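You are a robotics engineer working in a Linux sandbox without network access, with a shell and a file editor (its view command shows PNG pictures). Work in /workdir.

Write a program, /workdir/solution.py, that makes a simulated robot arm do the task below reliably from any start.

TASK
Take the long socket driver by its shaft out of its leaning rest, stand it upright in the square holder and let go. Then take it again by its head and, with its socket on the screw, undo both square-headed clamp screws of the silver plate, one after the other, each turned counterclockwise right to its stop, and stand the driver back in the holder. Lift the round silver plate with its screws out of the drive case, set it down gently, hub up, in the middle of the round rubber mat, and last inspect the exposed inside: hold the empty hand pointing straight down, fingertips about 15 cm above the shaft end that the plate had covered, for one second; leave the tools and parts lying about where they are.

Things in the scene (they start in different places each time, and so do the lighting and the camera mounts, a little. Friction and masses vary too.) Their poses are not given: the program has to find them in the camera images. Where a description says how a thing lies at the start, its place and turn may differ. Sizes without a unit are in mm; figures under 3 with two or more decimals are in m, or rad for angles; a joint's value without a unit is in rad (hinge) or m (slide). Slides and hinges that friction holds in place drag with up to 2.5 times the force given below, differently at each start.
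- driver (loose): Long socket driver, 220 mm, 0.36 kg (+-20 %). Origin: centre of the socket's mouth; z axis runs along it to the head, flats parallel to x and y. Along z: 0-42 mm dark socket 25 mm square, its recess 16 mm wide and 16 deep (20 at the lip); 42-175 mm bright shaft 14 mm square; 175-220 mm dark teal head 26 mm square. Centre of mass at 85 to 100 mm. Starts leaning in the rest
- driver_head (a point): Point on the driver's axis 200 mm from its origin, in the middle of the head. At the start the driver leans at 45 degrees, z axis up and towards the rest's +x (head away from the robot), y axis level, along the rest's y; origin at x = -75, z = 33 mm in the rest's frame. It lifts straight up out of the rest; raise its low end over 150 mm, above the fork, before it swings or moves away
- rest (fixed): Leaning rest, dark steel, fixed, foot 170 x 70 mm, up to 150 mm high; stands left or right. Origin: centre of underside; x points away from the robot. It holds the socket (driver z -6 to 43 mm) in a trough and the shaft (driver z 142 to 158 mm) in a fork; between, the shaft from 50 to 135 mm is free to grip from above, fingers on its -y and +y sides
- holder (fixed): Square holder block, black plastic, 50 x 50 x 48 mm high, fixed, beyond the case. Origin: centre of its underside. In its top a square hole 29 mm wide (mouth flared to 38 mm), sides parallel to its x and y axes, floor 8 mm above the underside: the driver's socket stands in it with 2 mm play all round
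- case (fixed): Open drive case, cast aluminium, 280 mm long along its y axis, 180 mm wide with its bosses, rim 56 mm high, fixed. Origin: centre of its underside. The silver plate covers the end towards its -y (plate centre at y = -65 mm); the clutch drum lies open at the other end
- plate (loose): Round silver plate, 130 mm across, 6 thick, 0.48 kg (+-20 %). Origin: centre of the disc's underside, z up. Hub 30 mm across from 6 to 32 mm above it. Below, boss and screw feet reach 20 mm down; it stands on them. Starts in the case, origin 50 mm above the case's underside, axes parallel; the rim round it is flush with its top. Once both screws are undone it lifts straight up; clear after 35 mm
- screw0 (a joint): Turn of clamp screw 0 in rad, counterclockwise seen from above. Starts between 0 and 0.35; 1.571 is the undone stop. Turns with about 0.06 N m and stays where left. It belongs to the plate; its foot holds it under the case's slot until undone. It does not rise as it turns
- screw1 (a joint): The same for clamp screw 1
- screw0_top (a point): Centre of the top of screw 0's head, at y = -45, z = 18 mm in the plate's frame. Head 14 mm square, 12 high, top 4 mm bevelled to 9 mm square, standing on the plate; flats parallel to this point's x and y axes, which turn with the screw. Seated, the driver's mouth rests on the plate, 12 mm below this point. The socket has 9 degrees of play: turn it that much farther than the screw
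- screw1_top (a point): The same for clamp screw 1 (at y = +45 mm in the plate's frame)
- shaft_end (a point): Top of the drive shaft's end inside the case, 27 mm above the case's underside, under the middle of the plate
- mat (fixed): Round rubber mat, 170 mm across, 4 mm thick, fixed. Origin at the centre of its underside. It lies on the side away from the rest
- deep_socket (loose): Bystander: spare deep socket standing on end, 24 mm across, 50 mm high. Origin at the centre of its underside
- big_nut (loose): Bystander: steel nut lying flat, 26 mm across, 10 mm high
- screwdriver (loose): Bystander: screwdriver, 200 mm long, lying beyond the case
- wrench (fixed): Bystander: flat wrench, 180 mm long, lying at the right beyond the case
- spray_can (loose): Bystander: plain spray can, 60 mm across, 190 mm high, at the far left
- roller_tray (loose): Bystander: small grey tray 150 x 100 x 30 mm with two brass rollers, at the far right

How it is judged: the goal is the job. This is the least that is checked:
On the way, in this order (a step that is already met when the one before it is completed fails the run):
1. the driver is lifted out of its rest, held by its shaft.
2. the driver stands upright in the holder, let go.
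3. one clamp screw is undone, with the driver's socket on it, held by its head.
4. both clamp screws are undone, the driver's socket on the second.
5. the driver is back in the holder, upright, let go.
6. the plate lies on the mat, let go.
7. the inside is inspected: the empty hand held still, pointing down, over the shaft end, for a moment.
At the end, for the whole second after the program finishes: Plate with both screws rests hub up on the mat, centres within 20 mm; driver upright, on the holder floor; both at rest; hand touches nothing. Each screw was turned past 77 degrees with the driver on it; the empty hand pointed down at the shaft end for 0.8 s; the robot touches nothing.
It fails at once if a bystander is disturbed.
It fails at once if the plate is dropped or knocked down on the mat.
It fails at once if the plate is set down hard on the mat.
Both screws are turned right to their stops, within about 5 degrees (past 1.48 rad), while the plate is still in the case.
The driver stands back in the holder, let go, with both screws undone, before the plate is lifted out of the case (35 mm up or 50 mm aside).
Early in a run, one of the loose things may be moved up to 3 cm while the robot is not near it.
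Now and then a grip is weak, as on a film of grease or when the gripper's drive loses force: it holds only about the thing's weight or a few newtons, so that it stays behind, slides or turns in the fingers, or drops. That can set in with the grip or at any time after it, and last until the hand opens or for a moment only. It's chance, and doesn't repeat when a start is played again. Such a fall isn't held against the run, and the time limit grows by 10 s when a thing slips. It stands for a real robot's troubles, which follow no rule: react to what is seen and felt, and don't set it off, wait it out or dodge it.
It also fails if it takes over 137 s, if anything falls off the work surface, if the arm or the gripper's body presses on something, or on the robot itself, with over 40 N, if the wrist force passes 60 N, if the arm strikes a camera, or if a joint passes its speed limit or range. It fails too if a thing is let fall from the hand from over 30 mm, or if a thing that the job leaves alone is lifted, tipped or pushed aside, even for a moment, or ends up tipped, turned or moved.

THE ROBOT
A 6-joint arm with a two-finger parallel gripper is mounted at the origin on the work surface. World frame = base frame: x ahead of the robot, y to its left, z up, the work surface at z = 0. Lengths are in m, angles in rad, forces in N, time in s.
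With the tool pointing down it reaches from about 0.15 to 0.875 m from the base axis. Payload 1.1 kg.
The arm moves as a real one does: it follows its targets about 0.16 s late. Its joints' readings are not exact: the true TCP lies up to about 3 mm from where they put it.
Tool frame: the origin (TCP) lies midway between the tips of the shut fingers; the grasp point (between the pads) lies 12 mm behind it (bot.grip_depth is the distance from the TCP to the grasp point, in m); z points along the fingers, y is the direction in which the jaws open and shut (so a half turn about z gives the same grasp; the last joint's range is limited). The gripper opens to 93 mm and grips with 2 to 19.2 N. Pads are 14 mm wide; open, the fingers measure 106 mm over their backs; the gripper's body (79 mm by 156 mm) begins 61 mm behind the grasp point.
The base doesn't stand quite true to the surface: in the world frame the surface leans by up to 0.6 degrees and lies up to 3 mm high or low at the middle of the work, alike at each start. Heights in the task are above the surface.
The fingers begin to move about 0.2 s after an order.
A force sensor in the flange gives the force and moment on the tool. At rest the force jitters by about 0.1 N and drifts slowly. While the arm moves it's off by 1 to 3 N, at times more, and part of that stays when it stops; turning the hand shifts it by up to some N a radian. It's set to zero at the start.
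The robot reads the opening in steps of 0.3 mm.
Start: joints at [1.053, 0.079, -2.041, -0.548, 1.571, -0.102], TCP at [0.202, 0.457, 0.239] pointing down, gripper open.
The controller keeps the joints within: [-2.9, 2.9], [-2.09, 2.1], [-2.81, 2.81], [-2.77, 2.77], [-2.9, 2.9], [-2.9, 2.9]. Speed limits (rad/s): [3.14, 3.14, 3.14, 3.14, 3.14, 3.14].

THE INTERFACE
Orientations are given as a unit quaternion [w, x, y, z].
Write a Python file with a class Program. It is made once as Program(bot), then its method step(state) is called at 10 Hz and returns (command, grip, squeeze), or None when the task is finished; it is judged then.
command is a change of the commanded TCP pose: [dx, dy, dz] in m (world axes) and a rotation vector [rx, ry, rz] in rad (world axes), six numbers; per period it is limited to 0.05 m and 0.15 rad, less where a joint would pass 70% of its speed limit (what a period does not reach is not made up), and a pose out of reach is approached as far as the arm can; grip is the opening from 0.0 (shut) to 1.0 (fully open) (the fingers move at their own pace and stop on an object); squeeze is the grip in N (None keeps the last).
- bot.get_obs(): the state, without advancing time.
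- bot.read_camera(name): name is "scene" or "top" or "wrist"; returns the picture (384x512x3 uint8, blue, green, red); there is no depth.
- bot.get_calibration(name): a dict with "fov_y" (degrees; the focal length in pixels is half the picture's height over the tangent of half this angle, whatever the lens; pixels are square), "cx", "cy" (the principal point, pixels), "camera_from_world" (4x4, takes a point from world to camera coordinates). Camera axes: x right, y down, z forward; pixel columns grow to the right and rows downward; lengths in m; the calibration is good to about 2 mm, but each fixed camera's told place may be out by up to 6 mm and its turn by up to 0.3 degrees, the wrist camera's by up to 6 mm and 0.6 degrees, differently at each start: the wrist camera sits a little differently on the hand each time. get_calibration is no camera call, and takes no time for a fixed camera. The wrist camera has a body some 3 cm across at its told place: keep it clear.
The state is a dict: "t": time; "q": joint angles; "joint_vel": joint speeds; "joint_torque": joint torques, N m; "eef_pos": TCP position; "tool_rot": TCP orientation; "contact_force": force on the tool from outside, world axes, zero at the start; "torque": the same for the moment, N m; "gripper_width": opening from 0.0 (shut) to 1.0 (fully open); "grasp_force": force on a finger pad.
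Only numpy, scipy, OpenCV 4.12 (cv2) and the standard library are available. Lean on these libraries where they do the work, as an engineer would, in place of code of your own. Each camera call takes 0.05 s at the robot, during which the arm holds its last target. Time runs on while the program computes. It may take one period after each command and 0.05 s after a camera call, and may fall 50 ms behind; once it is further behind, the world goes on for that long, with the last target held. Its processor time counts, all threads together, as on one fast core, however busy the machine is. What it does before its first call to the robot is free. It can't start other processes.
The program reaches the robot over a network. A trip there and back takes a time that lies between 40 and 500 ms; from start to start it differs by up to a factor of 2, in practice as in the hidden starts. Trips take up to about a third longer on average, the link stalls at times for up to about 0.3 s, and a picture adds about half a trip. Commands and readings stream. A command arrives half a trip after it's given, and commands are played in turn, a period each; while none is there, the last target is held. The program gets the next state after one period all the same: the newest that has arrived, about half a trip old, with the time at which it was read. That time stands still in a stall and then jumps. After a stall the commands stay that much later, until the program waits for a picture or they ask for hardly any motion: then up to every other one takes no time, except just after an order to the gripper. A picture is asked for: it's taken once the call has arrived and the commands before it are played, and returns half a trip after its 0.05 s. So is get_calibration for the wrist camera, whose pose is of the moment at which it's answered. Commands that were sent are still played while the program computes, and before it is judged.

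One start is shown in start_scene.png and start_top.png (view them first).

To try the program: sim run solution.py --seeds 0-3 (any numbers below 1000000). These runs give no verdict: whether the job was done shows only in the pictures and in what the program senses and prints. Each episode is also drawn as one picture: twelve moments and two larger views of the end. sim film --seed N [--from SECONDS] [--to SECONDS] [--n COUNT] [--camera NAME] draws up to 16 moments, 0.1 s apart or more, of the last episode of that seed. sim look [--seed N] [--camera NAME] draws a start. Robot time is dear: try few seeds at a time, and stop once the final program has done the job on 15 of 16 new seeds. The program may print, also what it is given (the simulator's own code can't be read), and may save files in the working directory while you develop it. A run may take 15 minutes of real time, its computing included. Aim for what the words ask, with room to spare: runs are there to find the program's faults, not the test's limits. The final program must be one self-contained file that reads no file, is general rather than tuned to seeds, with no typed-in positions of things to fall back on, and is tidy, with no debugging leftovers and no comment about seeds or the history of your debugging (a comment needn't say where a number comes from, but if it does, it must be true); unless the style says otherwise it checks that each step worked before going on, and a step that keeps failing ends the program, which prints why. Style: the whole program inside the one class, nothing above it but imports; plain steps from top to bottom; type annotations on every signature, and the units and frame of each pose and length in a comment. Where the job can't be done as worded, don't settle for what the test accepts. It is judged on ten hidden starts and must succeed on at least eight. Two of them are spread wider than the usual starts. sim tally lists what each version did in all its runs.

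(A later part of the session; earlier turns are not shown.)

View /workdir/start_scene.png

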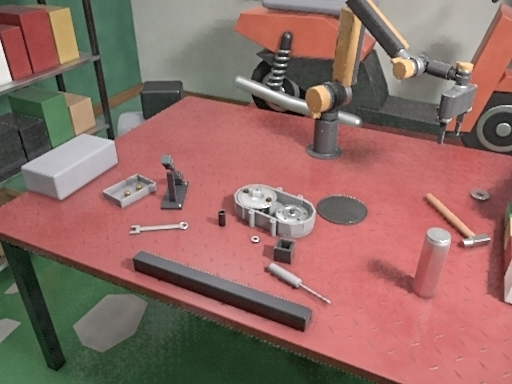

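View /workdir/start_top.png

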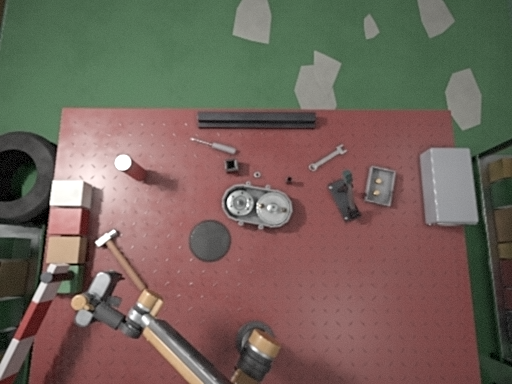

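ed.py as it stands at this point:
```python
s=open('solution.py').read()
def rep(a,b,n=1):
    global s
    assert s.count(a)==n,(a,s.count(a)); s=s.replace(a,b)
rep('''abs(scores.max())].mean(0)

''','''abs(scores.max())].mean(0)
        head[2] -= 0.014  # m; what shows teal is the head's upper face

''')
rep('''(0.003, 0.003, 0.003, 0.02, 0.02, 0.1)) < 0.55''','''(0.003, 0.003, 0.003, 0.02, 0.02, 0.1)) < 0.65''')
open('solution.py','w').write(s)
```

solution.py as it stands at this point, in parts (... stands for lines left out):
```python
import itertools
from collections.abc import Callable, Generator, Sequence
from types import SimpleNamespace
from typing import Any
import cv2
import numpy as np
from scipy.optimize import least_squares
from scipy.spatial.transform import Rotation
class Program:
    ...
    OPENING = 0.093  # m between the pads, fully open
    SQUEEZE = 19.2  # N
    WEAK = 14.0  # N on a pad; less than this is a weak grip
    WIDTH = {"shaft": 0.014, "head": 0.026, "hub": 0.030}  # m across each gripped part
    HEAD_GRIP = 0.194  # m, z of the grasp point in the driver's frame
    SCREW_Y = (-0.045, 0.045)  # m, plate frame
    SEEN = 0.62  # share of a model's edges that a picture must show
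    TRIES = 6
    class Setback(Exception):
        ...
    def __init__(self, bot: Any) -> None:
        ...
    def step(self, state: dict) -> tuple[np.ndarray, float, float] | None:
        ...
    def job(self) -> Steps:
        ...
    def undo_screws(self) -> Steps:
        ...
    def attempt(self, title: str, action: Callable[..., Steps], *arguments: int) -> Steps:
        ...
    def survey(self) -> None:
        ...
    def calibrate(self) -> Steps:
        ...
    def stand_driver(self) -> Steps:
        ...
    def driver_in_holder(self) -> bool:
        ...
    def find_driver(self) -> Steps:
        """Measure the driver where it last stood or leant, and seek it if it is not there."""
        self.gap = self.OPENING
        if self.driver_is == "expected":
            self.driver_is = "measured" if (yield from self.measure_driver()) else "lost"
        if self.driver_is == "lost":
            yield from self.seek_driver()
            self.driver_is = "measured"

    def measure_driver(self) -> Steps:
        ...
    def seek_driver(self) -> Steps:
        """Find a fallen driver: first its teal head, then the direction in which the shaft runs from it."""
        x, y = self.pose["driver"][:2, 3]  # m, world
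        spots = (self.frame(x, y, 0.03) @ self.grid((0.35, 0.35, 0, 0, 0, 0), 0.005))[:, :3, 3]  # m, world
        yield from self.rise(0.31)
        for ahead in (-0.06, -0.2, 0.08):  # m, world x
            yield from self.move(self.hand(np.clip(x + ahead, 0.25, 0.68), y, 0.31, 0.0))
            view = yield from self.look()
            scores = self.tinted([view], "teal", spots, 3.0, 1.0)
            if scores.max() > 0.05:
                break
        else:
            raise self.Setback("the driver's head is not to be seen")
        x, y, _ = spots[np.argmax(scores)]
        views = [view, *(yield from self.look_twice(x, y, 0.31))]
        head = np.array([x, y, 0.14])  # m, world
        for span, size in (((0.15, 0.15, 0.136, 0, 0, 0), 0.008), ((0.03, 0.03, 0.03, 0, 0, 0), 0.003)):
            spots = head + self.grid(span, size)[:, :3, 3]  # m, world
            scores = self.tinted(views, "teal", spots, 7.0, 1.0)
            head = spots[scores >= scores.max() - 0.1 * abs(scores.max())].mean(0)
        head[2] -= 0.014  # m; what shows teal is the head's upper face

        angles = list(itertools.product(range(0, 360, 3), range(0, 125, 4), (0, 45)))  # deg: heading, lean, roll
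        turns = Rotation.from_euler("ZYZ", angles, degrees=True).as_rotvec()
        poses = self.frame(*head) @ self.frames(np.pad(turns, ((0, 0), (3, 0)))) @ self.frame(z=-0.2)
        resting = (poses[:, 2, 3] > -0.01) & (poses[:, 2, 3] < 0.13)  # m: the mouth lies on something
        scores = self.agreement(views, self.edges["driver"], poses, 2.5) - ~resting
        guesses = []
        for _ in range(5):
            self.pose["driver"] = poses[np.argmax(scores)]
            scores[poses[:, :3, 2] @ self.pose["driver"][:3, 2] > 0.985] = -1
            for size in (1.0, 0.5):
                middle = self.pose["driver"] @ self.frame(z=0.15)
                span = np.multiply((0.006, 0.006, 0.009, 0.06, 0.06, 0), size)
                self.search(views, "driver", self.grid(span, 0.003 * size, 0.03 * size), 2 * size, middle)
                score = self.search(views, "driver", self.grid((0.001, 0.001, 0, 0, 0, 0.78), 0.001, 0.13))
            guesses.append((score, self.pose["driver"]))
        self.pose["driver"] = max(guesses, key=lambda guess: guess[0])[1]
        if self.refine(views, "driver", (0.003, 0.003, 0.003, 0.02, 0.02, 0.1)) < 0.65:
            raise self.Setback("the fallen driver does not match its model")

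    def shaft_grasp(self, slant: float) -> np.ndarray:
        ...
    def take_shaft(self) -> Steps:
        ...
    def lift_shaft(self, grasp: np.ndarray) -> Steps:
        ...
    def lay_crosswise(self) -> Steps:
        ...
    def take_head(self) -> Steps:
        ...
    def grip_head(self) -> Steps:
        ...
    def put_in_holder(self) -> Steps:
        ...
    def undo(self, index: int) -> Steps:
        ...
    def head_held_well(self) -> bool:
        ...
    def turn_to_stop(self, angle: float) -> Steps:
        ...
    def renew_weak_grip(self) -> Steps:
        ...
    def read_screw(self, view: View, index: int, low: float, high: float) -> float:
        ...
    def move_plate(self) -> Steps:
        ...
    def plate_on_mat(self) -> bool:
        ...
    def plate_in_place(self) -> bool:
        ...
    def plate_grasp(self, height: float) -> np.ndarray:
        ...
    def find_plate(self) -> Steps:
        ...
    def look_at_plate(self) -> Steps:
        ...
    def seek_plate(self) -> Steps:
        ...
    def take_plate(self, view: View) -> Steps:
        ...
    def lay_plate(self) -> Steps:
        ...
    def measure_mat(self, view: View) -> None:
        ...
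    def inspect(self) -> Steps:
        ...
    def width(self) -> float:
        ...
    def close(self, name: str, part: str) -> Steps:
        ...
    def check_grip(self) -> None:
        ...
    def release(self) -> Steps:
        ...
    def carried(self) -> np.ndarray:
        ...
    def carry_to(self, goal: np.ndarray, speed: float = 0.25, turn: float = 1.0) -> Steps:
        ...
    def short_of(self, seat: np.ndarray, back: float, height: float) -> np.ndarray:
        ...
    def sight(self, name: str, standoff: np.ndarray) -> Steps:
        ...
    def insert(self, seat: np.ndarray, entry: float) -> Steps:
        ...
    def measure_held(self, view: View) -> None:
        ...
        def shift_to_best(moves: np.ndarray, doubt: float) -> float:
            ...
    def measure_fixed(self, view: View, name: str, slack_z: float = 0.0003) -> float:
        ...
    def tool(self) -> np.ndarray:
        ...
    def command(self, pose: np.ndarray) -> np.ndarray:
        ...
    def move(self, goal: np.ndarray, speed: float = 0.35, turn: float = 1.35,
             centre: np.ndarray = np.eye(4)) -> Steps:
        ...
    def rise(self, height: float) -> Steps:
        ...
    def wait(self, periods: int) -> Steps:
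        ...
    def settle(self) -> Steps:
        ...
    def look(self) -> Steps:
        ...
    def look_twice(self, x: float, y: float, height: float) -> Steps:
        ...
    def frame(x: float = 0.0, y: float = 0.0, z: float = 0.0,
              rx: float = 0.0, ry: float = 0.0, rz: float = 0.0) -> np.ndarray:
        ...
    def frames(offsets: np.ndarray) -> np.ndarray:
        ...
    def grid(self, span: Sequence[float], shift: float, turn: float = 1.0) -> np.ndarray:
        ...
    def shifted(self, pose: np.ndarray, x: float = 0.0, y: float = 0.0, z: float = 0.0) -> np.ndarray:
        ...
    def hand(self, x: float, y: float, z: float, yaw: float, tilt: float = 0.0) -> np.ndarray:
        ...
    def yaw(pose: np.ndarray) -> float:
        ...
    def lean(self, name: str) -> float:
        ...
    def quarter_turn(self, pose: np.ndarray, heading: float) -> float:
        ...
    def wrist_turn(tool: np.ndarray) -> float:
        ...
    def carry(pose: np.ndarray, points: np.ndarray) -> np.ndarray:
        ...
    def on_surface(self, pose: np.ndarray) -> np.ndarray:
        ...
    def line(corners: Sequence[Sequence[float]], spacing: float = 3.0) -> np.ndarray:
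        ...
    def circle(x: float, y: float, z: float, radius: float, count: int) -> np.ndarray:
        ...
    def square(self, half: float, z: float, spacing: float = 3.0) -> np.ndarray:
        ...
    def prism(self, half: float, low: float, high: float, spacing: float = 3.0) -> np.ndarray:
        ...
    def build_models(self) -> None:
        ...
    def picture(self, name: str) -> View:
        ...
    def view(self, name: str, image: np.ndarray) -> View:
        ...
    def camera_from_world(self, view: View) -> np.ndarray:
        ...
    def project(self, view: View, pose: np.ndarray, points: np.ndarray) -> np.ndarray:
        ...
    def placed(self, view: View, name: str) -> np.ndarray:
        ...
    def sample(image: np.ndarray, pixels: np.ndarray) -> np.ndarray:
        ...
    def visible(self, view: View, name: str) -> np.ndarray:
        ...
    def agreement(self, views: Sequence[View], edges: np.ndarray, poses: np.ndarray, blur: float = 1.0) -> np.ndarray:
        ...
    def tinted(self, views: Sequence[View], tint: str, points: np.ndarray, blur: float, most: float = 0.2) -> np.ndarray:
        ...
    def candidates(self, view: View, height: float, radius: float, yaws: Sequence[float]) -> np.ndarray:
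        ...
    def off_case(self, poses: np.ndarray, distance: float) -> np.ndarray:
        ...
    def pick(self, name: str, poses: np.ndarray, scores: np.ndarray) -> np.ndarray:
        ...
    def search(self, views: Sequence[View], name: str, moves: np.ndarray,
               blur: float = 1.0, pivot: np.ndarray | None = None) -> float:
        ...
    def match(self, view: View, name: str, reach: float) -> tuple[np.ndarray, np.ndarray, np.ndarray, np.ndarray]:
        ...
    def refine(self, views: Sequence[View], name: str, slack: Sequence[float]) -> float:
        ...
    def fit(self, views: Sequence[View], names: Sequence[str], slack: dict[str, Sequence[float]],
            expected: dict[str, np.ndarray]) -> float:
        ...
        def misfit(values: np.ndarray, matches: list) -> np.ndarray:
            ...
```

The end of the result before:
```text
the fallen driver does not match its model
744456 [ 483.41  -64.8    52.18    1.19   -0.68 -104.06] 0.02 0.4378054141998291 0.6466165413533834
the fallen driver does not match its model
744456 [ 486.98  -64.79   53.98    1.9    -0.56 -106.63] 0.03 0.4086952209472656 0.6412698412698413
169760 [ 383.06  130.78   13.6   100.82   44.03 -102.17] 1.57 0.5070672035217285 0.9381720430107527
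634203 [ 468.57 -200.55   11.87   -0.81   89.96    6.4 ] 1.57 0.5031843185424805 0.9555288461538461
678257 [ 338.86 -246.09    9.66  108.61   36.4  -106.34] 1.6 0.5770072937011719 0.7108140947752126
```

```bash
cd /workdir && cat > ed.py <<'E'
s=open('solution.py').read()
def rep(a,b,n=1):
    global s
    assert s.count(a)==n,(a,s.count(a)); s=s.replace(a,b)
rep('''0.02, 0.02, 0.1)) < 0.65''','''0.02, 0.02, 0.1)) < 0.58''')
rep('''            yield from self.seek_driver()
''','''            yield from self.seek_driver()
            if self.lean("driver") < 0.2 and not (yield from self.measure_driver()):
                raise self.Setback("the driver is not standing where it seemed to")
''')
open('d/dbg.py','w').write(s)
s=''.join(l for l in s.splitlines(True) if '# DEBUG' not in l)
open('solution.py','w').write(s)
E
python3 ed.py; grep -n print solution.py; awk 'length>120{print FILENAME":"FNR": "length}' solution.py; python3 -m pyflakes solution.py; sed -n 1,330p solution.py
```

```bash
cd /workdir && sed -n 330,700p solution.py
```

```text
62:            print("Done.")
64:            print(f"Stopped: {reason}.")
88:                print(f"{self.state['t']:.1f} s, {title}: {setback}")
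361:            print(f"{self.state['t']:.1f} s: renewing a weak grip")
616:            print(f"{self.state['t']:.1f} s: the driver has slid in the fingers")
solution.py:323: 124
solution.py:427: 122
solution.py:600: 122
solution.py:715: 123
solution.py:787: 121
solution.py:788: 121
solution.py:824: 128
solution.py:898: 121
import itertools
from collections.abc import Callable, Generator, Sequence
from types import SimpleNamespace
from typing import Any

import cv2
import numpy as np
from scipy.optimize import least_squares
from scipy.spatial.transform import Rotation


class Program:
    """Undoes the silver plate with the socket driver, lays it on the mat and inspects the case.

    Things are located by fitting edge models to pictures: roughly in the fixed cameras, then
    closely in the wrist camera just before they are touched.

    Lengths are in m, angles in rad, forces in N and torques in N m; only the edge models are
    written in mm. A pose is a 4x4 matrix in the world frame unless a comment names another frame.
    An offset is (x, y, z, rx, ry, rz): a shift and a rotation vector in the moved thing's own frame.
    """

    Steps = Generator[np.ndarray, None, Any]  # yields one motion command per period
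    View = SimpleNamespace  # a picture with its lens and the state of the hand

    OPENING = 0.093  # m between the pads, fully open
    SQUEEZE = 19.2  # N
    WEAK = 14.0  # N on a pad; less than this is a weak grip
    WIDTH = {"shaft": 0.014, "head": 0.026, "hub": 0.030}  # m across each gripped part
    HEAD_GRIP = 0.194  # m, z of the grasp point in the driver's frame
    SCREW_Y = (-0.045, 0.045)  # m, plate frame
    SEEN = 0.62  # share of a model's edges that a picture must show
    TRIES = 6

    class Setback(Exception):
        """A step did not work and may be tried again."""

    def __init__(self, bot: Any) -> None:
        self.bot = bot
        self.build_models()
        self.plate_in_case = self.frame(0, -0.065, 0.050)  # m, case frame
        self.driver_in_rest = self.frame(-0.075, 0, 0.033, ry=np.pi / 4)  # m, rest frame
        self.lens: dict[str, dict] = {}
        self.pose: dict[str, np.ndarray] = {}  # world frame, a held thing's as it last lay; "camera": tool frame
        self.told_camera = np.eye(4)  # the wrist camera as calibrated, tool frame
        self.turned = [False, False]
        self.undone = [False, False]
        self.driver_is = "expected"  # at its pose; or "measured" there, or "lost" near it
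        self.missed_seats = 0  # insertions that failed with the present grip
        self.grip: str | None = None  # the part in the fingers
        self.in_hand = np.eye(4)  # pose of the held thing, tool frame
        self.gap = self.OPENING  # m, ordered opening
        self.state = bot.get_obs()
        self.target = self.tool()  # ordered pose of the TCP
        self.plan = self.job()

    def step(self, state: dict) -> tuple[np.ndarray, float, float] | None:
        self.state = state
        try:
            return next(self.plan), self.gap / self.OPENING, self.SQUEEZE
        except StopIteration:
            print("Done.")
        except RuntimeError as reason:
            print(f"Stopped: {reason}.")
        return None

    # ------------------------------------------------------------------ the job

    def job(self) -> Steps:
        self.survey()
        yield from self.attempt("calibrating the wrist camera", self.calibrate)
        yield from self.attempt("standing the driver in the holder", self.stand_driver)
        yield from self.undo_screws()
        yield from self.attempt("moving the plate to the mat", self.move_plate)
        yield from self.attempt("inspecting the inside", self.inspect)

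    def undo_screws(self) -> Steps:
        yield from self.attempt("undoing screw 1", self.undo, 1)
        yield from self.attempt("undoing screw 0", self.undo, 0)
        yield from self.attempt("putting the driver back", self.stand_driver)

    def attempt(self, title: str, action: Callable[..., Steps], *arguments: int) -> Steps:
        """Run a step, and run it again after a setback; each step starts from whatever state it finds."""
        for _ in range(self.TRIES):
            try:
                return (yield from action(*arguments))
            except self.Setback as setback:
                print(f"{self.state['t']:.1f} s, {title}: {setback}")
        raise RuntimeError(f"{title} failed {self.TRIES} times")

    # ------------------------------------------------------------------ 1: find the things

    def survey(self) -> None:
        """Place case, mat, holder and rest to about 1 cm from the two fixed cameras."""
        self.lens = {name: self.bot.get_calibration(name) for name in ("top", "scene", "wrist")}
        self.state = self.bot.get_obs()
        self.told_camera = np.linalg.inv(self.lens["wrist"]["camera_from_world"] @ self.tool())
        views = [self.picture("top"), self.picture("scene")]

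        poses = self.candidates(views[0], 0.056, 0.055, range(-180, 180, 6))
        edges = np.concatenate([self.edges["rim"], self.carry(self.plate_in_case, self.edges["plate"])])
        case = self.pick("case", poses, self.agreement(views, edges, poses))

        poses = self.off_case(self.candidates(views[0], 0.004, 0.055, [0]), 0.13)
        mat = self.pick("mat", poses, self.agreement(views, self.edges["mat"], poses))

        poses = self.off_case(self.candidates(views[0], 0.048, 0.012, range(-45, 45, 10)), 0.09)
        beyond_case = (poses[:, 0, 3] > case[0, 3] + 0.05) & (np.abs(poses[:, 1, 3] - case[1, 3]) < 0.25)  # m
        edges = np.concatenate([self.square(25, 48), self.square(16, 44)])
        self.pick("holder", poses[beyond_case], self.agreement(views, edges, poses[beyond_case]))

        poses = self.off_case(self.candidates(views[0], 0.006, 0.012, range(-75, 76, 5)), 0.10)
        poses = poses[(poses[:, 1, 3] - case[1, 3]) * (mat[1, 3] - case[1, 3]) < 0]  # across the case from the mat
        edges = np.concatenate([self.edges["rest"], self.carry(self.driver_in_rest, self.edges["driver"][::4])])
        heads = (poses @ self.driver_in_rest @ [0, 0, 0.2, 1])[:, :3]  # m, world
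        rest = self.pick("rest", poses, self.agreement(views, edges, poses) + self.tinted(views, "not red", heads, 1.5))
        self.pose["driver"] = rest @ self.driver_in_rest

    def calibrate(self) -> Steps:
        """Find the wrist camera's true mount from the fingers and from the case seen at two turns of the hand."""
        x, y, _ = 0.7 * self.pose["case"][:3, 3] + 0.3 * self.pose["holder"][:3, 3]  # m, world
        yield from self.rise(0.26)
        views = []
        for turn in (1.4, -1.4):
            yield from self.move(self.hand(x, y, 0.26, np.arctan2(y, x) + turn))
            views.append((yield from self.look()))

        self.pose["camera"] = self.told_camera
        shifts = self.grid((0.009, 0.009, 0.009, 0, 0, 0), 0.001)  # tool frame
        scores = sum(self.agreement([view], self.edges["fingers"], view.tool @ shifts) for view in views)
        self.pose["camera"] = np.linalg.inv(shifts[np.argmax(scores)]) @ self.told_camera
        self.search(views, "case", self.grid((0.026, 0.026, 0.004, 0, 0, 0.1), 0.002, 0.016), 1.5)
        slack = {"camera": (0.004, 0.004, 0.004, 0.008, 0.008, 0.008), "case": (0.01, 0.01, 0.003, 0.006, 0.006, 0.05)}
        if self.fit(views, ("case", "fingers"), slack, {"camera": self.told_camera}) < self.SEEN:
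            raise self.Setback("the case and the fingers do not match their models")

        self.pose["holder"] = self.on_surface(self.pose["holder"])
        self.search(views, "holder", self.grid((0.024, 0.024, 0, 0, 0, 0.35), 0.001, 0.05))
        if self.refine(views, "holder", (0.005, 0.005, 0.0005, 0.002, 0.002, 0.1)) < 0.5:
            raise self.Setback("the holder does not match its model")
        self.pose["plate"] = self.pose["case"] @ self.plate_in_case

    # ------------------------------------------------------------------ 2: stand the driver in the holder

    def stand_driver(self) -> Steps:
        if self.grip is None:
            yield from self.find_driver()
            if self.driver_in_holder():
                return
            yield from (self.take_head() if self.lean("driver") < 0.2 else self.take_shaft())
        yield from self.put_in_holder()
        yield from self.find_driver()
        if not self.driver_in_holder():
            raise self.Setback("the driver does not stand in the holder")

    def driver_in_holder(self) -> bool:
        mouth = (np.linalg.inv(self.pose["holder"]) @ self.pose["driver"])[:3, 3]  # m, holder frame
        return self.lean("driver") < 0.06 and np.abs(mouth - [0, 0, 0.008]).max() < 0.01

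    def find_driver(self) -> Steps:
        """Measure the driver where it last stood or leant, and seek it if it is not there."""
        self.gap = self.OPENING
        if self.driver_is == "expected":
            self.driver_is = "measured" if (yield from self.measure_driver()) else "lost"
        if self.driver_is == "lost":
            yield from self.seek_driver()
            if self.lean("driver") < 0.2 and not (yield from self.measure_driver()):
                raise self.Setback("the driver is not standing where it seemed to")
            self.driver_is = "measured"

    def measure_driver(self) -> Steps:
        """Fit the driver's pose from above, standing or in its rest; return whether it was seen there."""
        driver, rest = self.pose["driver"], self.pose["rest"]
        if self.lean("driver") < 0.2:
            x, y, z = (driver @ self.frame(z=0.26))[:3, 3]  # m, world: 4 cm above the head
            yaw = self.yaw(driver) + self.quarter_turn(driver, np.arctan2(y, x))
            if self.target[2, 3] < z - 0.02:
                yield from self.move(self.hand(*self.target[:2, 3], z, yaw), turn=1.1)
            yield from self.move(self.hand(x, y, z, yaw))
            views = [(yield from self.look())]
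            self.search(views, "driver", self.grid((0.007, 0.007, 0, 0, 0, 0.18), 0.0005, 0.03))
            support = self.refine(views, "driver", (0.002, 0.002, 0.0003, 0.005, 0.005, 0.1))
        elif abs(self.lean("driver") - np.pi / 4) < 0.1:
            yield from self.rise(0.24)
            yield from self.move(self.hand(*rest[:2, 3], 0.24, self.yaw(rest), 0.07))
            views = [(yield from self.look())]
            self.pose["driver"] = self.shifted(rest, z=self.pose["case"][2, 3]) @ self.driver_in_rest
            self.search(views, "driver", self.grid((0.024, 0.024, 0, 0, 0, 0.16), 0.002, 0.016), 2.0, rest)
            self.search(views, "driver", self.grid((0.004, 0.002, 0.003, 0, 0, 0.02), 0.0007, 0.007), 1.0, rest)
            support = self.refine(views, "driver", (0.002, 0.002, 0.002, 0.015, 0.005, 0.015))
        else:
            return False
        head = self.carry(self.pose["driver"], np.array([[0, 0, 0.219]]))  # m, world
        return support > self.SEEN and self.tinted(views, "not red", head, 3.0)[0] > 0.05

    def seek_driver(self) -> Steps:
        """Find a fallen driver: first its teal head, then the direction in which the shaft runs from it."""
        x, y = self.pose["driver"][:2, 3]  # m, world
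        spots = (self.frame(x, y, 0.03) @ self.grid((0.35, 0.35, 0, 0, 0, 0), 0.005))[:, :3, 3]  # m, world
        yield from self.rise(0.31)
        for ahead in (-0.06, -0.2, 0.08):  # m, world x
            yield from self.move(self.hand(np.clip(x + ahead, 0.25, 0.68), y, 0.31, 0.0))
            view = yield from self.look()
            scores = self.tinted([view], "teal", spots, 3.0, 1.0)
            if scores.max() > 0.05:
                break
        else:
            raise self.Setback("the driver's head is not to be seen")
        x, y, _ = spots[np.argmax(scores)]
        views = [view, *(yield from self.look_twice(x, y, 0.31))]
        head = np.array([x, y, 0.14])  # m, world
        for span, size in (((0.15, 0.15, 0.136, 0, 0, 0), 0.008), ((0.03, 0.03, 0.03, 0, 0, 0), 0.003)):
            spots = head + self.grid(span, size)[:, :3, 3]  # m, world
            scores = self.tinted(views, "teal", spots, 7.0, 1.0)
            head = spots[scores >= scores.max() - 0.1 * abs(scores.max())].mean(0)
        head[2] -= 0.014  # m; what shows teal is the head's upper face

        angles = list(itertools.product(range(0, 360, 3), range(0, 125, 4), (0, 45)))  # deg: heading, lean, roll
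        turns = Rotation.from_euler("ZYZ", angles, degrees=True).as_rotvec()
        poses = self.frame(*head) @ self.frames(np.pad(turns, ((0, 0), (3, 0)))) @ self.frame(z=-0.2)
        resting = (poses[:, 2, 3] > -0.01) & (poses[:, 2, 3] < 0.13)  # m: the mouth lies on something
        scores = self.agreement(views, self.edges["driver"], poses, 2.5) - ~resting
        guesses = []
        for _ in range(5):
            self.pose["driver"] = poses[np.argmax(scores)]
            scores[poses[:, :3, 2] @ self.pose["driver"][:3, 2] > 0.985] = -1
            for size in (1.0, 0.5):
                middle = self.pose["driver"] @ self.frame(z=0.15)
                span = np.multiply((0.006, 0.006, 0.009, 0.06, 0.06, 0), size)
                self.search(views, "driver", self.grid(span, 0.003 * size, 0.03 * size), 2 * size, middle)
                score = self.search(views, "driver", self.grid((0.001, 0.001, 0, 0, 0, 0.78), 0.001, 0.13))
            guesses.append((score, self.pose["driver"]))
        self.pose["driver"] = max(guesses, key=lambda guess: guess[0])[1]
        if self.refine(views, "driver", (0.003, 0.003, 0.003, 0.02, 0.02, 0.1)) < 0.58:
            raise self.Setback("the fallen driver does not match its model")

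    def shaft_grasp(self, slant: float) -> np.ndarray:
        """The hand on the shaft from above, at slant (rad) to the driver's axis and pointing towards the socket."""
        turns = [self.pose["driver"] @ self.frame(rz=quarter * np.pi / 2) for quarter in range(4)]
        driver = self.pose["driver"] = min(turns, key=lambda pose: pose[2, 0])  # y level, x downwards
        grasp = driver @ self.frame(z=0.105, ry=-slant) @ self.frame(rx=np.pi)
        shallow = 0.004 if self.lean("driver") > 1.2 else 0.0  # m; keeps the fingertips off the surface
        return grasp @ self.frame(z=self.bot.grip_depth - shallow)

    def take_shaft(self) -> Steps:
        """Grip the shaft at a slant, which lets the hand stand the driver up, and lift it."""
        if self.lean("driver") > 1.65 or abs(self.wrist_turn(self.shaft_grasp(1.0))) > 2.0:
            yield from self.lay_crosswise()
        yield from self.lift_shaft(self.shaft_grasp(0.97 if self.lean("driver") > 1.2 else 0.82))
        if abs(self.wrist_turn(self.target)) > 1.2:
            halfway = self.frame(*self.target[:3, 3], rz=self.wrist_turn(self.target) / 2)
            halfway[:3, :3] = halfway[:3, :3] @ self.target[:3, :3]
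            yield from self.move(halfway, turn=1.0)

    def lift_shaft(self, grasp: np.ndarray) -> Steps:
        """Grip the shaft and lift the driver's low end above the fork."""
        self.gap = 0.045
        yield from self.move(self.shifted(grasp, z=max(0.04, 0.15 - grasp[2, 3])), 0.25, 1.0)
        yield from self.move(self.shifted(grasp, z=0.02), 0.12)
        yield from self.move(grasp, 0.05)
        yield from self.close("driver", "shaft")
        yield from self.move(self.shifted(self.target, z=0.025), 0.06)
        low_end = min(self.carried()[2, 3], (self.carried() @ self.frame(z=0.22))[2, 3])  # m, world z
        yield from self.move(self.shifted(self.target, z=0.18 - low_end), 0.2)

    def lay_crosswise(self) -> Steps:
        """Lay a driver that has fallen awkwardly on the bare surface before the case, its head towards the mat."""
        grasps = [self.shaft_grasp(np.pi / 2) @ self.frame(rz=turn) for turn in (0, np.pi)]
        yield from self.lift_shaft(min(grasps, key=lambda grasp: abs(self.wrist_turn(grasp))))
        case, mat = self.pose["case"], self.pose["mat"]
        spot = self.frame(max(case[0, 3] - 0.2, 0.25), case[1, 3], rz=np.sign(mat[1, 3] - case[1, 3]) * np.pi / 2)
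        lying = self.on_surface(spot) @ self.frame(-0.13, 0, 0.0125, ry=np.pi / 2)
        yield from self.carry_to(self.shifted(lying, z=0.15))
        yield from self.carry_to(self.shifted(lying, z=0.004), 0.15)
        self.pose["driver"] = lying
        yield from self.release()
        yield from self.rise(0.12)

    def take_head(self) -> Steps:
        """Grip the standing driver's head and lift its mouth above the plate's hub."""
        yield from self.grip_head()
        yield from self.move(self.shifted(self.target, z=0.105 - self.carried()[2, 3]), 0.12)

    def grip_head(self) -> Steps:
        driver = self.pose["driver"]
        self.pose["driver"] = driver @ self.frame(rz=self.quarter_turn(driver, self.yaw(self.target)))
        self.gap = 0.05
        yield from self.move(self.pose["driver"] @ self.frame(z=self.HEAD_GRIP - self.bot.grip_depth, rx=np.pi), 0.12)
        yield from self.close("driver", "head")

    def put_in_holder(self) -> Steps:
        x, y = self.pose["holder"][:2, 3]  # m, world
        quarter = self.quarter_turn(self.pose["holder"] @ np.linalg.inv(self.in_hand), np.arctan2(y, x))
        seat = self.frame(z=0.008, rz=quarter)  # the standing driver, holder frame
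        if self.grip == "shaft":
            # The head fills the left half of the picture, so the holder is sighted from the left.
            yield from self.sight("holder", self.pose["holder"] @ seat @ self.frame(-0.13, 0.07, 0.165))
            yield from self.carry_to(self.shifted(self.pose["holder"] @ seat, z=0.15))
        else:
            yield from self.sight("holder", self.short_of(self.pose["holder"] @ seat, 0.045, 0.095))
        yield from self.carry_to(self.shifted(self.pose["holder"] @ seat, z=0.055), 0.15)
        yield from self.insert(self.pose["holder"] @ seat, 0.030)
        yield from self.release()
        yield from self.move(self.target @ self.frame(z=-0.06))

    # ------------------------------------------------------------------ 3: undo the screws

    def undo(self, index: int) -> Steps:
        if self.undone[index]:
            return
        if self.grip is None:
            yield from self.find_driver()
        fallen = self.grip is None and self.lean("driver") >= 0.2
        if fallen or self.grip == "shaft" or (self.grip == "head" and not self.head_held_well()):
            yield from self.stand_driver()
        if self.grip is None:
            yield from self.take_head()

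        # With the hand along the plate's x axis the driver hides neither the hub nor the other screw.
        x, y = self.pose["plate"][:2, 3]  # m, world
        screw = self.frame(0, self.SCREW_Y[index], 0.006,  # the driver seated on the screw at turn 0, plate frame
                           rz=self.quarter_turn(self.pose["plate"], np.arctan2(y, x) - 0.3))
        view = yield from self.sight("plate", self.short_of(self.pose["plate"] @ screw @ self.frame(rz=0.17), 0.025, 0.047))
        if not self.head_held_well():
            raise self.Setback("the head has to be gripped afresh")

        # A square head looks the same after a quarter turn: once turned, it is taken to be nearer the stop.
        low, high = (0.12, 1.68) if self.turned[index] else (0.03, 0.32)
        start = min(self.read_screw(view, index, low, high), np.pi / 2)
        seat = self.pose["plate"] @ screw @ self.frame(rz=start - np.pi / 2 * (start > np.pi / 4))
```

```text
        seat = self.pose["plate"] @ screw @ self.frame(rz=start - np.pi / 2 * (start > np.pi / 4))
        yield from self.carry_to(self.shifted(seat, z=0.028), 0.1)
        yield from self.insert(seat, 0.006)
        yield from self.renew_weak_grip()
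        self.turned[index] = True
        self.undone[index] = yield from self.turn_to_stop(np.pi / 2 - start)
        yield from self.renew_weak_grip()
        yield from self.move(self.shifted(self.target, z=0.047), 0.08)
        if not self.undone[index]:
            raise self.Setback("the screw was not felt to reach its stop")

    def head_held_well(self) -> bool:
        slide = self.in_hand[2, 3] - (self.HEAD_GRIP - self.bot.grip_depth)  # m, tool frame
        return abs(slide) < 0.006 and self.missed_seats < 2

    def turn_to_stop(self, angle: float) -> Steps:
        """Turn a screw by angle (rad) plus the play of socket and plate, unload the socket; return whether it bore."""
        seated, height, widest = self.carried(), self.tool()[2, 3], 0.0
        for command in itertools.chain(self.carry_to(seated @ self.frame(rz=angle + 0.15), turn=0.9),
                                       self.carry_to(seated @ self.frame(rz=angle + 0.36), turn=0.3), self.settle()):
            yield command
            widest = max(widest, self.width())  # a head that turns in the fingers prises them apart
        pushing, risen = self.state["torque"][2], self.tool()[2, 3] - height
        yield from self.carry_to(seated @ self.frame(rz=angle + 0.04), turn=0.8)
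        yield from self.settle()
        self.pose["driver"] = self.pose["driver"] @ self.frame(rz=angle + 0.04)
        return self.state["torque"][2] - pushing > 0.1 and risen < 0.003 and widest < self.WIDTH["head"] + 0.003

    def renew_weak_grip(self) -> Steps:
        """While the driver stands on a screw, take it afresh if the grip is weak."""
        if self.state["grasp_force"] < self.WEAK:
            print(f"{self.state['t']:.1f} s: renewing a weak grip")
            yield from self.release()
            yield from self.grip_head()

    def read_screw(self, view: View, index: int, low: float, high: float) -> float:
        """The turn of a screw's head between low and high (rad, plate frame) that best fits a picture."""
        turns = np.arange(low, high + 0.01, 0.02)
        tops = np.array([self.pose["plate"] @ self.frame(0, self.SCREW_Y[index], 0.018, rz=turn) for turn in turns])
        return float(turns[np.argmax(self.agreement([view], self.edges["screw"], tops, 0.5))])

    # ------------------------------------------------------------------ 4: plate to the mat, and inspect

    def move_plate(self) -> Steps:
        if not all(self.undone):
            yield from self.undo_screws()
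        if self.grip is None:
            view = yield from self.find_plate()
            if self.plate_on_mat():
                return
            yield from self.take_plate(view)
        yield from self.lay_plate()
        self.measure_mat((yield from self.find_plate()))
        if not self.plate_on_mat():
            raise self.Setback("the plate does not lie in the middle of the mat")

    def plate_on_mat(self) -> bool:
        origin = (np.linalg.inv(self.pose["mat"]) @ self.pose["plate"])[:3, 3]  # m, mat frame
        return self.lean("plate") < 0.1 and np.linalg.norm(origin - [0, 0, 0.024]) < 0.012

    def plate_in_place(self) -> bool:
        origin = (self.pose["case"] @ self.plate_in_case - self.pose["plate"])[:3, 3]  # m, world
        return self.lean("plate") < 0.1 and np.linalg.norm(origin) < 0.008

    def plate_grasp(self, height: float) -> np.ndarray:
        """The hand on the plate's axis at height (m, plate frame), its jaws clear of both screws."""
        plate = self.pose["plate"]
        hands = [plate @ self.frame(z=height, rz=turn) @ self.frame(rx=np.pi) for turn in (-np.pi / 2, np.pi / 2)]
        return min(hands, key=lambda hand: abs(self.wrist_turn(hand) - 0.8))

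    def find_plate(self) -> Steps:
        """Measure the plate where it last was, and seek it if it is not there; return the picture."""
        self.gap = self.OPENING
        view = yield from self.look_at_plate()
        if self.measure_fixed(view, "plate", 0.003) < 0.75:
            yield from self.seek_plate()
            view = yield from self.look_at_plate()
            if self.measure_fixed(view, "plate", 0.003) < self.SEEN:
                raise self.Setback("the plate is not to be seen hub up")
        return view

    def look_at_plate(self) -> Steps:
        x, y, z = self.pose["plate"][:3, 3]  # m, world
        yaw = self.yaw(self.plate_grasp(0))
        if np.linalg.norm(self.target[:2, 3] - [x, y]) > 0.03:
            yield from self.rise(0.25)
            yield from self.move(self.hand(x, y, self.target[2, 3], yaw))
        yield from self.move(self.hand(x, y, max(z + 0.07, 0.12), yaw), 0.3)
        return (yield from self.look())

    def seek_plate(self) -> Steps:
        """Find a fallen plate: first the brass collars of its screws, then its tilt about them."""
        x, y = self.pose["plate"][:2, 3]  # m, world
        yield from self.rise(0.25)
        views = yield from self.look_twice(x, y, 0.25)
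        poses = self.frame(x, y, 0.048) @ self.grid((0.12, 0.12, 0.032, 0, 0, np.pi / 2), 0.008, 0.16)
        collars = sum(self.tinted(views, "brass", (poses @ [0, side, 0.008, 1])[:, :3], 6.0) for side in self.SCREW_Y)
        poses = (poses[np.argsort(-collars)[:300], None] @ self.grid((0, 0, 0, 0.45, 0.75, 0), 1, 0.15)).reshape(-1, 4, 4)
        self.pose["plate"] = poses[np.argmax(self.agreement(views, self.edges["plate"], poses, 2.5))]
        for size in (1.0, 0.4):
            span = np.multiply((0.006, 0.006, 0.009, 0.12, 0.12, 0.12), size)
            self.search(views, "plate", self.grid(span, 0.003 * size, 0.06 * size), 2 * size)
        if self.refine(views, "plate", (0.003, 0.003, 0.005, 0.1, 0.1, 0.05)) < 0.55:
            raise self.Setback("the fallen plate does not match its model")

    def take_plate(self, view: View) -> Steps:
        in_place = self.plate_in_place()
        if in_place:
            turns = [self.read_screw(view, index, -np.pi / 4, np.pi / 4) for index in (0, 1)]
            self.undone = [abs(turn) < 0.09 for turn in turns]
            if not all(self.undone):
                yield from self.rise(0.27)
                raise self.Setback("a screw is short of its stop")
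        self.gap = 0.055
        yield from self.move(self.plate_grasp(0.045), 0.15)
        yield from self.move(self.plate_grasp(0.012), 0.08)
        free = self.state["contact_force"][2]
        yield from self.close("plate", "hub")

        # Pushing on the screws' stops has turned the plate; its feet pass the slots when it is square with the case.
        plate, heading = self.carried(), self.yaw(self.pose["case"])
        skew = heading - self.yaw(plate) - self.quarter_turn(plate, heading) if in_place else 0.0
        for wiggle in (0.0, 0.08, -0.08):
            yield from self.carry_to(plate @ self.frame(rz=skew + wiggle), 0.03, 0.5)
            yield from self.move(self.shifted(self.target, z=0.012), 0.03)
            yield from self.settle()
            if free - self.state["contact_force"][2] < 11:
                break
        else:
            yield from self.carry_to(plate, 0.03, 0.5)
            yield from self.release()
            yield from self.rise(0.27)
            self.undone = [not in_place] * 2
            raise self.Setback("the plate does not come free")
        yield from self.move(self.shifted(self.target, z=0.02), 0.05)
        yield from self.move(self.shifted(self.target, z=max(0.105 - self.carried()[2, 3], 0.0)), 0.1)

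    def lay_plate(self) -> Steps:
        """Carry the plate round the standing driver and lower it until the mat takes its weight."""
        here, (x, y) = self.carried(), self.pose["mat"][:2, 3]  # m, world
        holder_x, holder_y = self.pose["holder"][:2, 3]  # m, world
        if (here[1, 3] - holder_y) * (y - holder_y) < 0 and max(x, here[0, 3]) > holder_x - 0.15:
            yield from self.carry_to(self.shifted(here, min(holder_x - 0.17 - here[0, 3], 0.0), holder_y - here[1, 3]))
        turn = np.arctan2(y, x) - np.clip(self.wrist_turn(self.target), -1.6, 1.6) - self.yaw(self.target)
        seat = self.frame(x, y, self.pose["case"][2, 3] + 0.024, rz=self.yaw(here) + turn)  # the plate on the mat
        back_x, back_y, _ = -0.06 * (seat @ np.linalg.inv(self.in_hand))[:3, 0]  # m, world: brings the mat into view
        yield from self.carry_to(self.shifted(seat, back_x, back_y, here[2, 3] - seat[2, 3]))
        view = yield from self.look()
        self.check_grip()

        self.pose["plate"] = self.carried()
        pads = view.tool @ self.frame(z=-self.bot.grip_depth)
        self.search([view], "plate", self.grid((0.003, 0, 0.015, 0, 0.15, 0), 0.001, 0.03), 1.5, pads)
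        if self.refine([view], "plate", (0.002, 0.002, 0.002, 0.03, 0.03, 0.05)) > self.SEEN:
            self.in_hand = np.linalg.inv(view.tool) @ self.pose["plate"]
        self.measure_mat(view)
        seat[:2, 3] = self.pose["mat"][:2, 3]

        yield from self.carry_to(self.shifted(seat, z=0.035), 0.15)
        yield from self.carry_to(self.shifted(seat, z=0.006), 0.05)
        yield from self.settle()
        free = self.state["contact_force"][2]
        while self.state["contact_force"][2] - free < 2.5:
            if self.carried()[2, 3] < seat[2, 3] - 0.012:
                yield from self.carry_to(self.shifted(seat, z=0.04), 0.05)
                raise self.Setback("the mat was not felt")
            yield self.command(self.shifted(self.target, z=-0.00025))
        yield from self.move(self.shifted(self.target, z=self.tool()[2, 3] - self.target[2, 3]), 0.03)
        self.pose["plate"] = self.carried()
        yield from self.release()

    def measure_mat(self, view: View) -> None:
        self.pose["mat"] = known = self.frame(*self.pose["mat"][:2, 3], self.pose["case"][2, 3])
        self.search([view], "mat", self.grid((0.02, 0.02, 0, 0, 0, 0), 0.001))
        if self.refine([view], "mat", (0.005, 0.005, 0.0005, 0, 0, 0)) < self.SEEN:
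            self.pose["mat"] = known

    def inspect(self) -> Steps:
        x, y, z = (self.pose["case"] @ self.frame(0, -0.065, 0.027))[:3, 3]  # m, world: the shaft end
        goal = self.hand(x, y, z + 0.15, np.arctan2(y, x))
        yield from self.rise(0.25)
        yield from self.move(self.shifted(goal, z=0.25 - goal[2, 3]))
        yield from self.move(goal, 0.25)
        yield from self.look()
        start = self.state["t"]
        while self.state["t"] < start + 1.2:
            yield from self.wait(1)
            if np.linalg.norm((self.tool() - goal)[:3, 3]) > 0.008 or self.tool()[2, 2] > -0.999:
                raise self.Setback("the hand is not still over the shaft end")

    # ------------------------------------------------------------------ holding and inserting

    def width(self) -> float:
        """The opening of the fingers in m."""
        return self.state["gripper_width"] * self.OPENING

    def close(self, name: str, part: str) -> Steps:
        self.driver_is = "expected"
        self.missed_seats = 0
        self.gap = 0.0
        yield from self.wait(5)
        yield from self.settle()
        if abs(self.width() - self.WIDTH[part]) > 0.004 or self.state["grasp_force"] < self.WEAK:
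            reason = f"poor grip on the {part}: {1000 * self.width():.1f} mm, {self.state['grasp_force']:.1f} N"
            yield from self.release()
            yield from self.move(self.target @ self.frame(z=-0.05), 0.15)
            raise self.Setback(reason)
        self.in_hand = np.linalg.inv(self.tool()) @ self.pose[name]
        self.grip = part

    def check_grip(self) -> None:
        if self.grip and self.width() < self.WIDTH[self.grip] - 0.006:
            part, self.grip = self.grip, None
            name, fell_from = "plate" if part == "hub" else "driver", self.tool() @ self.in_hand
            if np.linalg.norm((fell_from - self.pose[name])[:2, 3]) > 0.02:  # m: no longer over its last place
                self.pose[name] = fell_from
                self.driver_is = "lost" if name == "driver" else self.driver_is
            raise self.Setback(f"the {part} slipped out of the fingers")

    def release(self) -> Steps:
        self.grip = None
        self.gap = 0.055
        yield from self.wait(5)

    def carried(self) -> np.ndarray:
        """The pose of the held thing once the hand has reached its target."""
        return self.target @ self.in_hand

    def carry_to(self, goal: np.ndarray, speed: float = 0.25, turn: float = 1.0) -> Steps:
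        """Bring the held thing to a pose."""
        yield from self.move(goal @ np.linalg.inv(self.in_hand), speed, turn, self.in_hand)

    def short_of(self, seat: np.ndarray, back: float, height: float) -> np.ndarray:
        """A pose back (m) towards the robot from a seat and height (m) above it."""
        x, y = -back * seat[:2, 3] / np.linalg.norm(seat[:2, 3])  # m, world
        return self.shifted(seat, x, y, height)

    def sight(self, name: str, standoff: np.ndarray) -> Steps:
        """Hold the driver where it does not hide a thing and measure both in one picture, which is returned."""
        yield from self.carry_to(standoff)
        view = yield from self.look()
        self.measure_held(view)
        self.measure_fixed(view, name)
        return view

    def insert(self, seat: np.ndarray, entry: float) -> Steps:
        """Lower the driver until it bears on its seat, with a check entry (m) above it, where it has just gone in."""
        self.pose["driver"] = seat
        free = self.state["contact_force"][2]
        yield from self.carry_to(self.shifted(seat, z=entry), 0.035)
        for depth in (0.0015, 0.004, 0.007, 0.011, 0.015, None):  # m below the seat
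            yield from self.settle()
            push = self.state["contact_force"][2] - free
            above = (self.tool() @ self.in_hand - seat)[2, 3]  # m
            if push > 2.5 and above < 0.7 * entry:
                yield from self.move(self.shifted(self.target, z=self.tool()[2, 3] - self.target[2, 3] + 0.0003))
                return
            if push > 12 or depth is None:
                break
            yield from self.carry_to(self.shifted(seat, z=-depth), 0.04)
        yield from self.move(self.shifted(self.target, z=seat[2, 3] + 0.06 - self.carried()[2, 3]), 0.08)
        self.missed_seats += 1
        raise self.Setback("the socket did not seat")

    def measure_held(self, view: View) -> None:
        """Update the driver's pose in the hand; where the pads hold it is kept unless it has clearly slid."""
        self.check_grip()
        along = np.linalg.inv(self.in_hand)[2] @ [0, 0, -self.bot.grip_depth, 1]  # m, z of the pads, driver frame
        pads = view.tool @ self.in_hand @ self.frame(z=along)
        # Held by the shaft, the head is close to the lens, and its edges need more blur (pixels).
        blur, span = (0.7, (0.003, 0, 0, 0.016, 0.05, 0)) if self.grip == "head" else (2.5, (0.003, 0, 0.005, 0, 0.05, 0))

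        def shift_to_best(moves: np.ndarray, doubt: float) -> float:
            """Apply the best of some moves about the pads; its score is less by doubt per m that the mouth moves."""
            poses = pads @ moves @ self.frame(z=-along)
            scores = self.agreement([view], self.visible(view, "held"), poses, blur)
            scores -= doubt * np.linalg.norm((poses - view.held)[:, :3, 3], axis=1)
            view.held = poses[np.argmax(scores)]
            return scores.max()

        score, steady = shift_to_best(self.grid(span, 0.001, 0.004), 4.0), view.held
        swings = self.grid((0.001, 0.001, 0, 0, 0.3, 0), 0.001, 0.01)
        slides = (swings[:, None] @ self.frame(z=-0.025) @ self.grid((0, 0, 0.04, 0, 0, 0), 0.002)).reshape(-1, 4, 4)
        shift_to_best(slides, 0.0)  # the second pass knows which edges a slid driver shows
        gain = shift_to_best(slides, 0.0) - score
        if gain > 0.1 and np.linalg.norm((view.held - steady)[:3, 3]) > 0.005:  # m
            print(f"{self.state['t']:.1f} s: the driver has slid in the fingers")
        else:
            view.held = steady
        self.in_hand = np.linalg.inv(view.tool) @ view.held

    def measure_fixed(self, view: View, name: str, slack_z: float = 0.0003) -> float:
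        """Update a thing's pose if the picture shows enough of it; slack_z (m) is the doubt in its height."""
        known = self.pose[name]
        self.search([view], name, self.grid((0.007, 0.007, 0, 0, 0, 0.12), 0.0007, 0.02))
        support = self.refine([view], name, (0.003, 0.003, slack_z, 0.001, 0.001, 0.03))
        if support < self.SEEN:
            self.pose[name] = known
        return support

    # ------------------------------------------------------------------ moving

    def tool(self) -> np.ndarray:
        """The pose of the TCP as last read."""
        pose = self.frame(*self.state["eef_pos"])
        pose[:3, :3] = Rotation.from_quat(self.state["tool_rot"], scalar_first=True).as_matrix()
        return pose

    def command(self, pose: np.ndarray) -> np.ndarray:
        """The command that takes the TCP's target to a pose."""
        self.check_grip()
        turn = Rotation.from_matrix(pose[:3, :3] @ self.target[:3, :3].T).as_rotvec()
        change = np.r_[pose[:3, 3] - self.target[:3, 3], turn]
        self.target = pose
        return change

    def move(self, goal: np.ndarray, speed: float = 0.35, turn: float = 1.35,
             centre: np.ndarray = np.eye(4)) -> Steps:
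        """Go to a TCP pose at speed (m/s) and turn (rad/s) at most; centre (tool frame) goes in a straight line."""
        while abs(winding := self.wrist_turn(goal) - self.wrist_turn(self.target)) > 2.6:
            yield from self.move(self.target @ self.frame(rz=np.sign(winding)))  # the short way could pass the limit
        start, end = self.target @ centre, goal @ centre
        shift = end[:3, 3] - start[:3, 3]
        swing = Rotation.from_matrix(start[:3, :3].T @ end[:3, :3]).as_rotvec()
        periods = int(np.ceil(10 * max(np.linalg.norm(shift) / speed, np.linalg.norm(swing) / turn, 0.01)))
        ramp = np.hanning(min(3 + round(periods ** 0.6), 8))[1:-1]
        profile = np.convolve(np.ones(periods), ramp)
        for share in np.cumsum(profile) / profile.sum():
            pose = self.shifted(start @ self.frame(0, 0, 0, *share * swing), *share * shift)
            yield self.command(pose @ np.linalg.inv(centre))

    def rise(self, height: float) -> Steps:
        """Go straight up to height (m, world z) unless the hand is there already."""
        if self.target[2, 3] < height - 0.005:
            yield from self.move(self.shifted(self.target, z=height - self.target[2, 3]))

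    def wait(self, periods: int) -> Steps:
        for _ in range(periods):
            yield np.zeros(6)

    def settle(self) -> Steps:
        """Read the state after all commands have been played: the calibration call is answered only then."""
        yield from self.wait(2)
        self.bot.get_calibration("wrist")
        self.state = self.bot.get_obs()

    def look(self) -> Steps:
        """Take a wrist picture with the arm at rest in free space."""
        for _ in range(self.TRIES):
            yield from self.wait(3)
            view = self.picture("wrist")
            if np.abs(self.state["joint_vel"]).max() < 0.02:
                break
        self.target = view.tool
        return view

    def look_twice(self, x: float, y: float, height: float) -> Steps:
        """Take wrist pictures of a world point (m) from two sides, the TCP at height (m, world z)."""
        views = []
        for side in (-1, 1):
            yield from self.move(self.hand(x - 0.03, y + 0.03 * side, height, np.arctan2(y, x) + 0.8 * side))
            views.append((yield from self.look()))
        return views

    # ------------------------------------------------------------------ poses

    @staticmethod
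    def frame(x: float = 0.0, y: float = 0.0, z: float = 0.0,
              rx: float = 0.0, ry: float = 0.0, rz: float = 0.0) -> np.ndarray:
        """The pose of an offset."""
        pose = np.eye(4)
```

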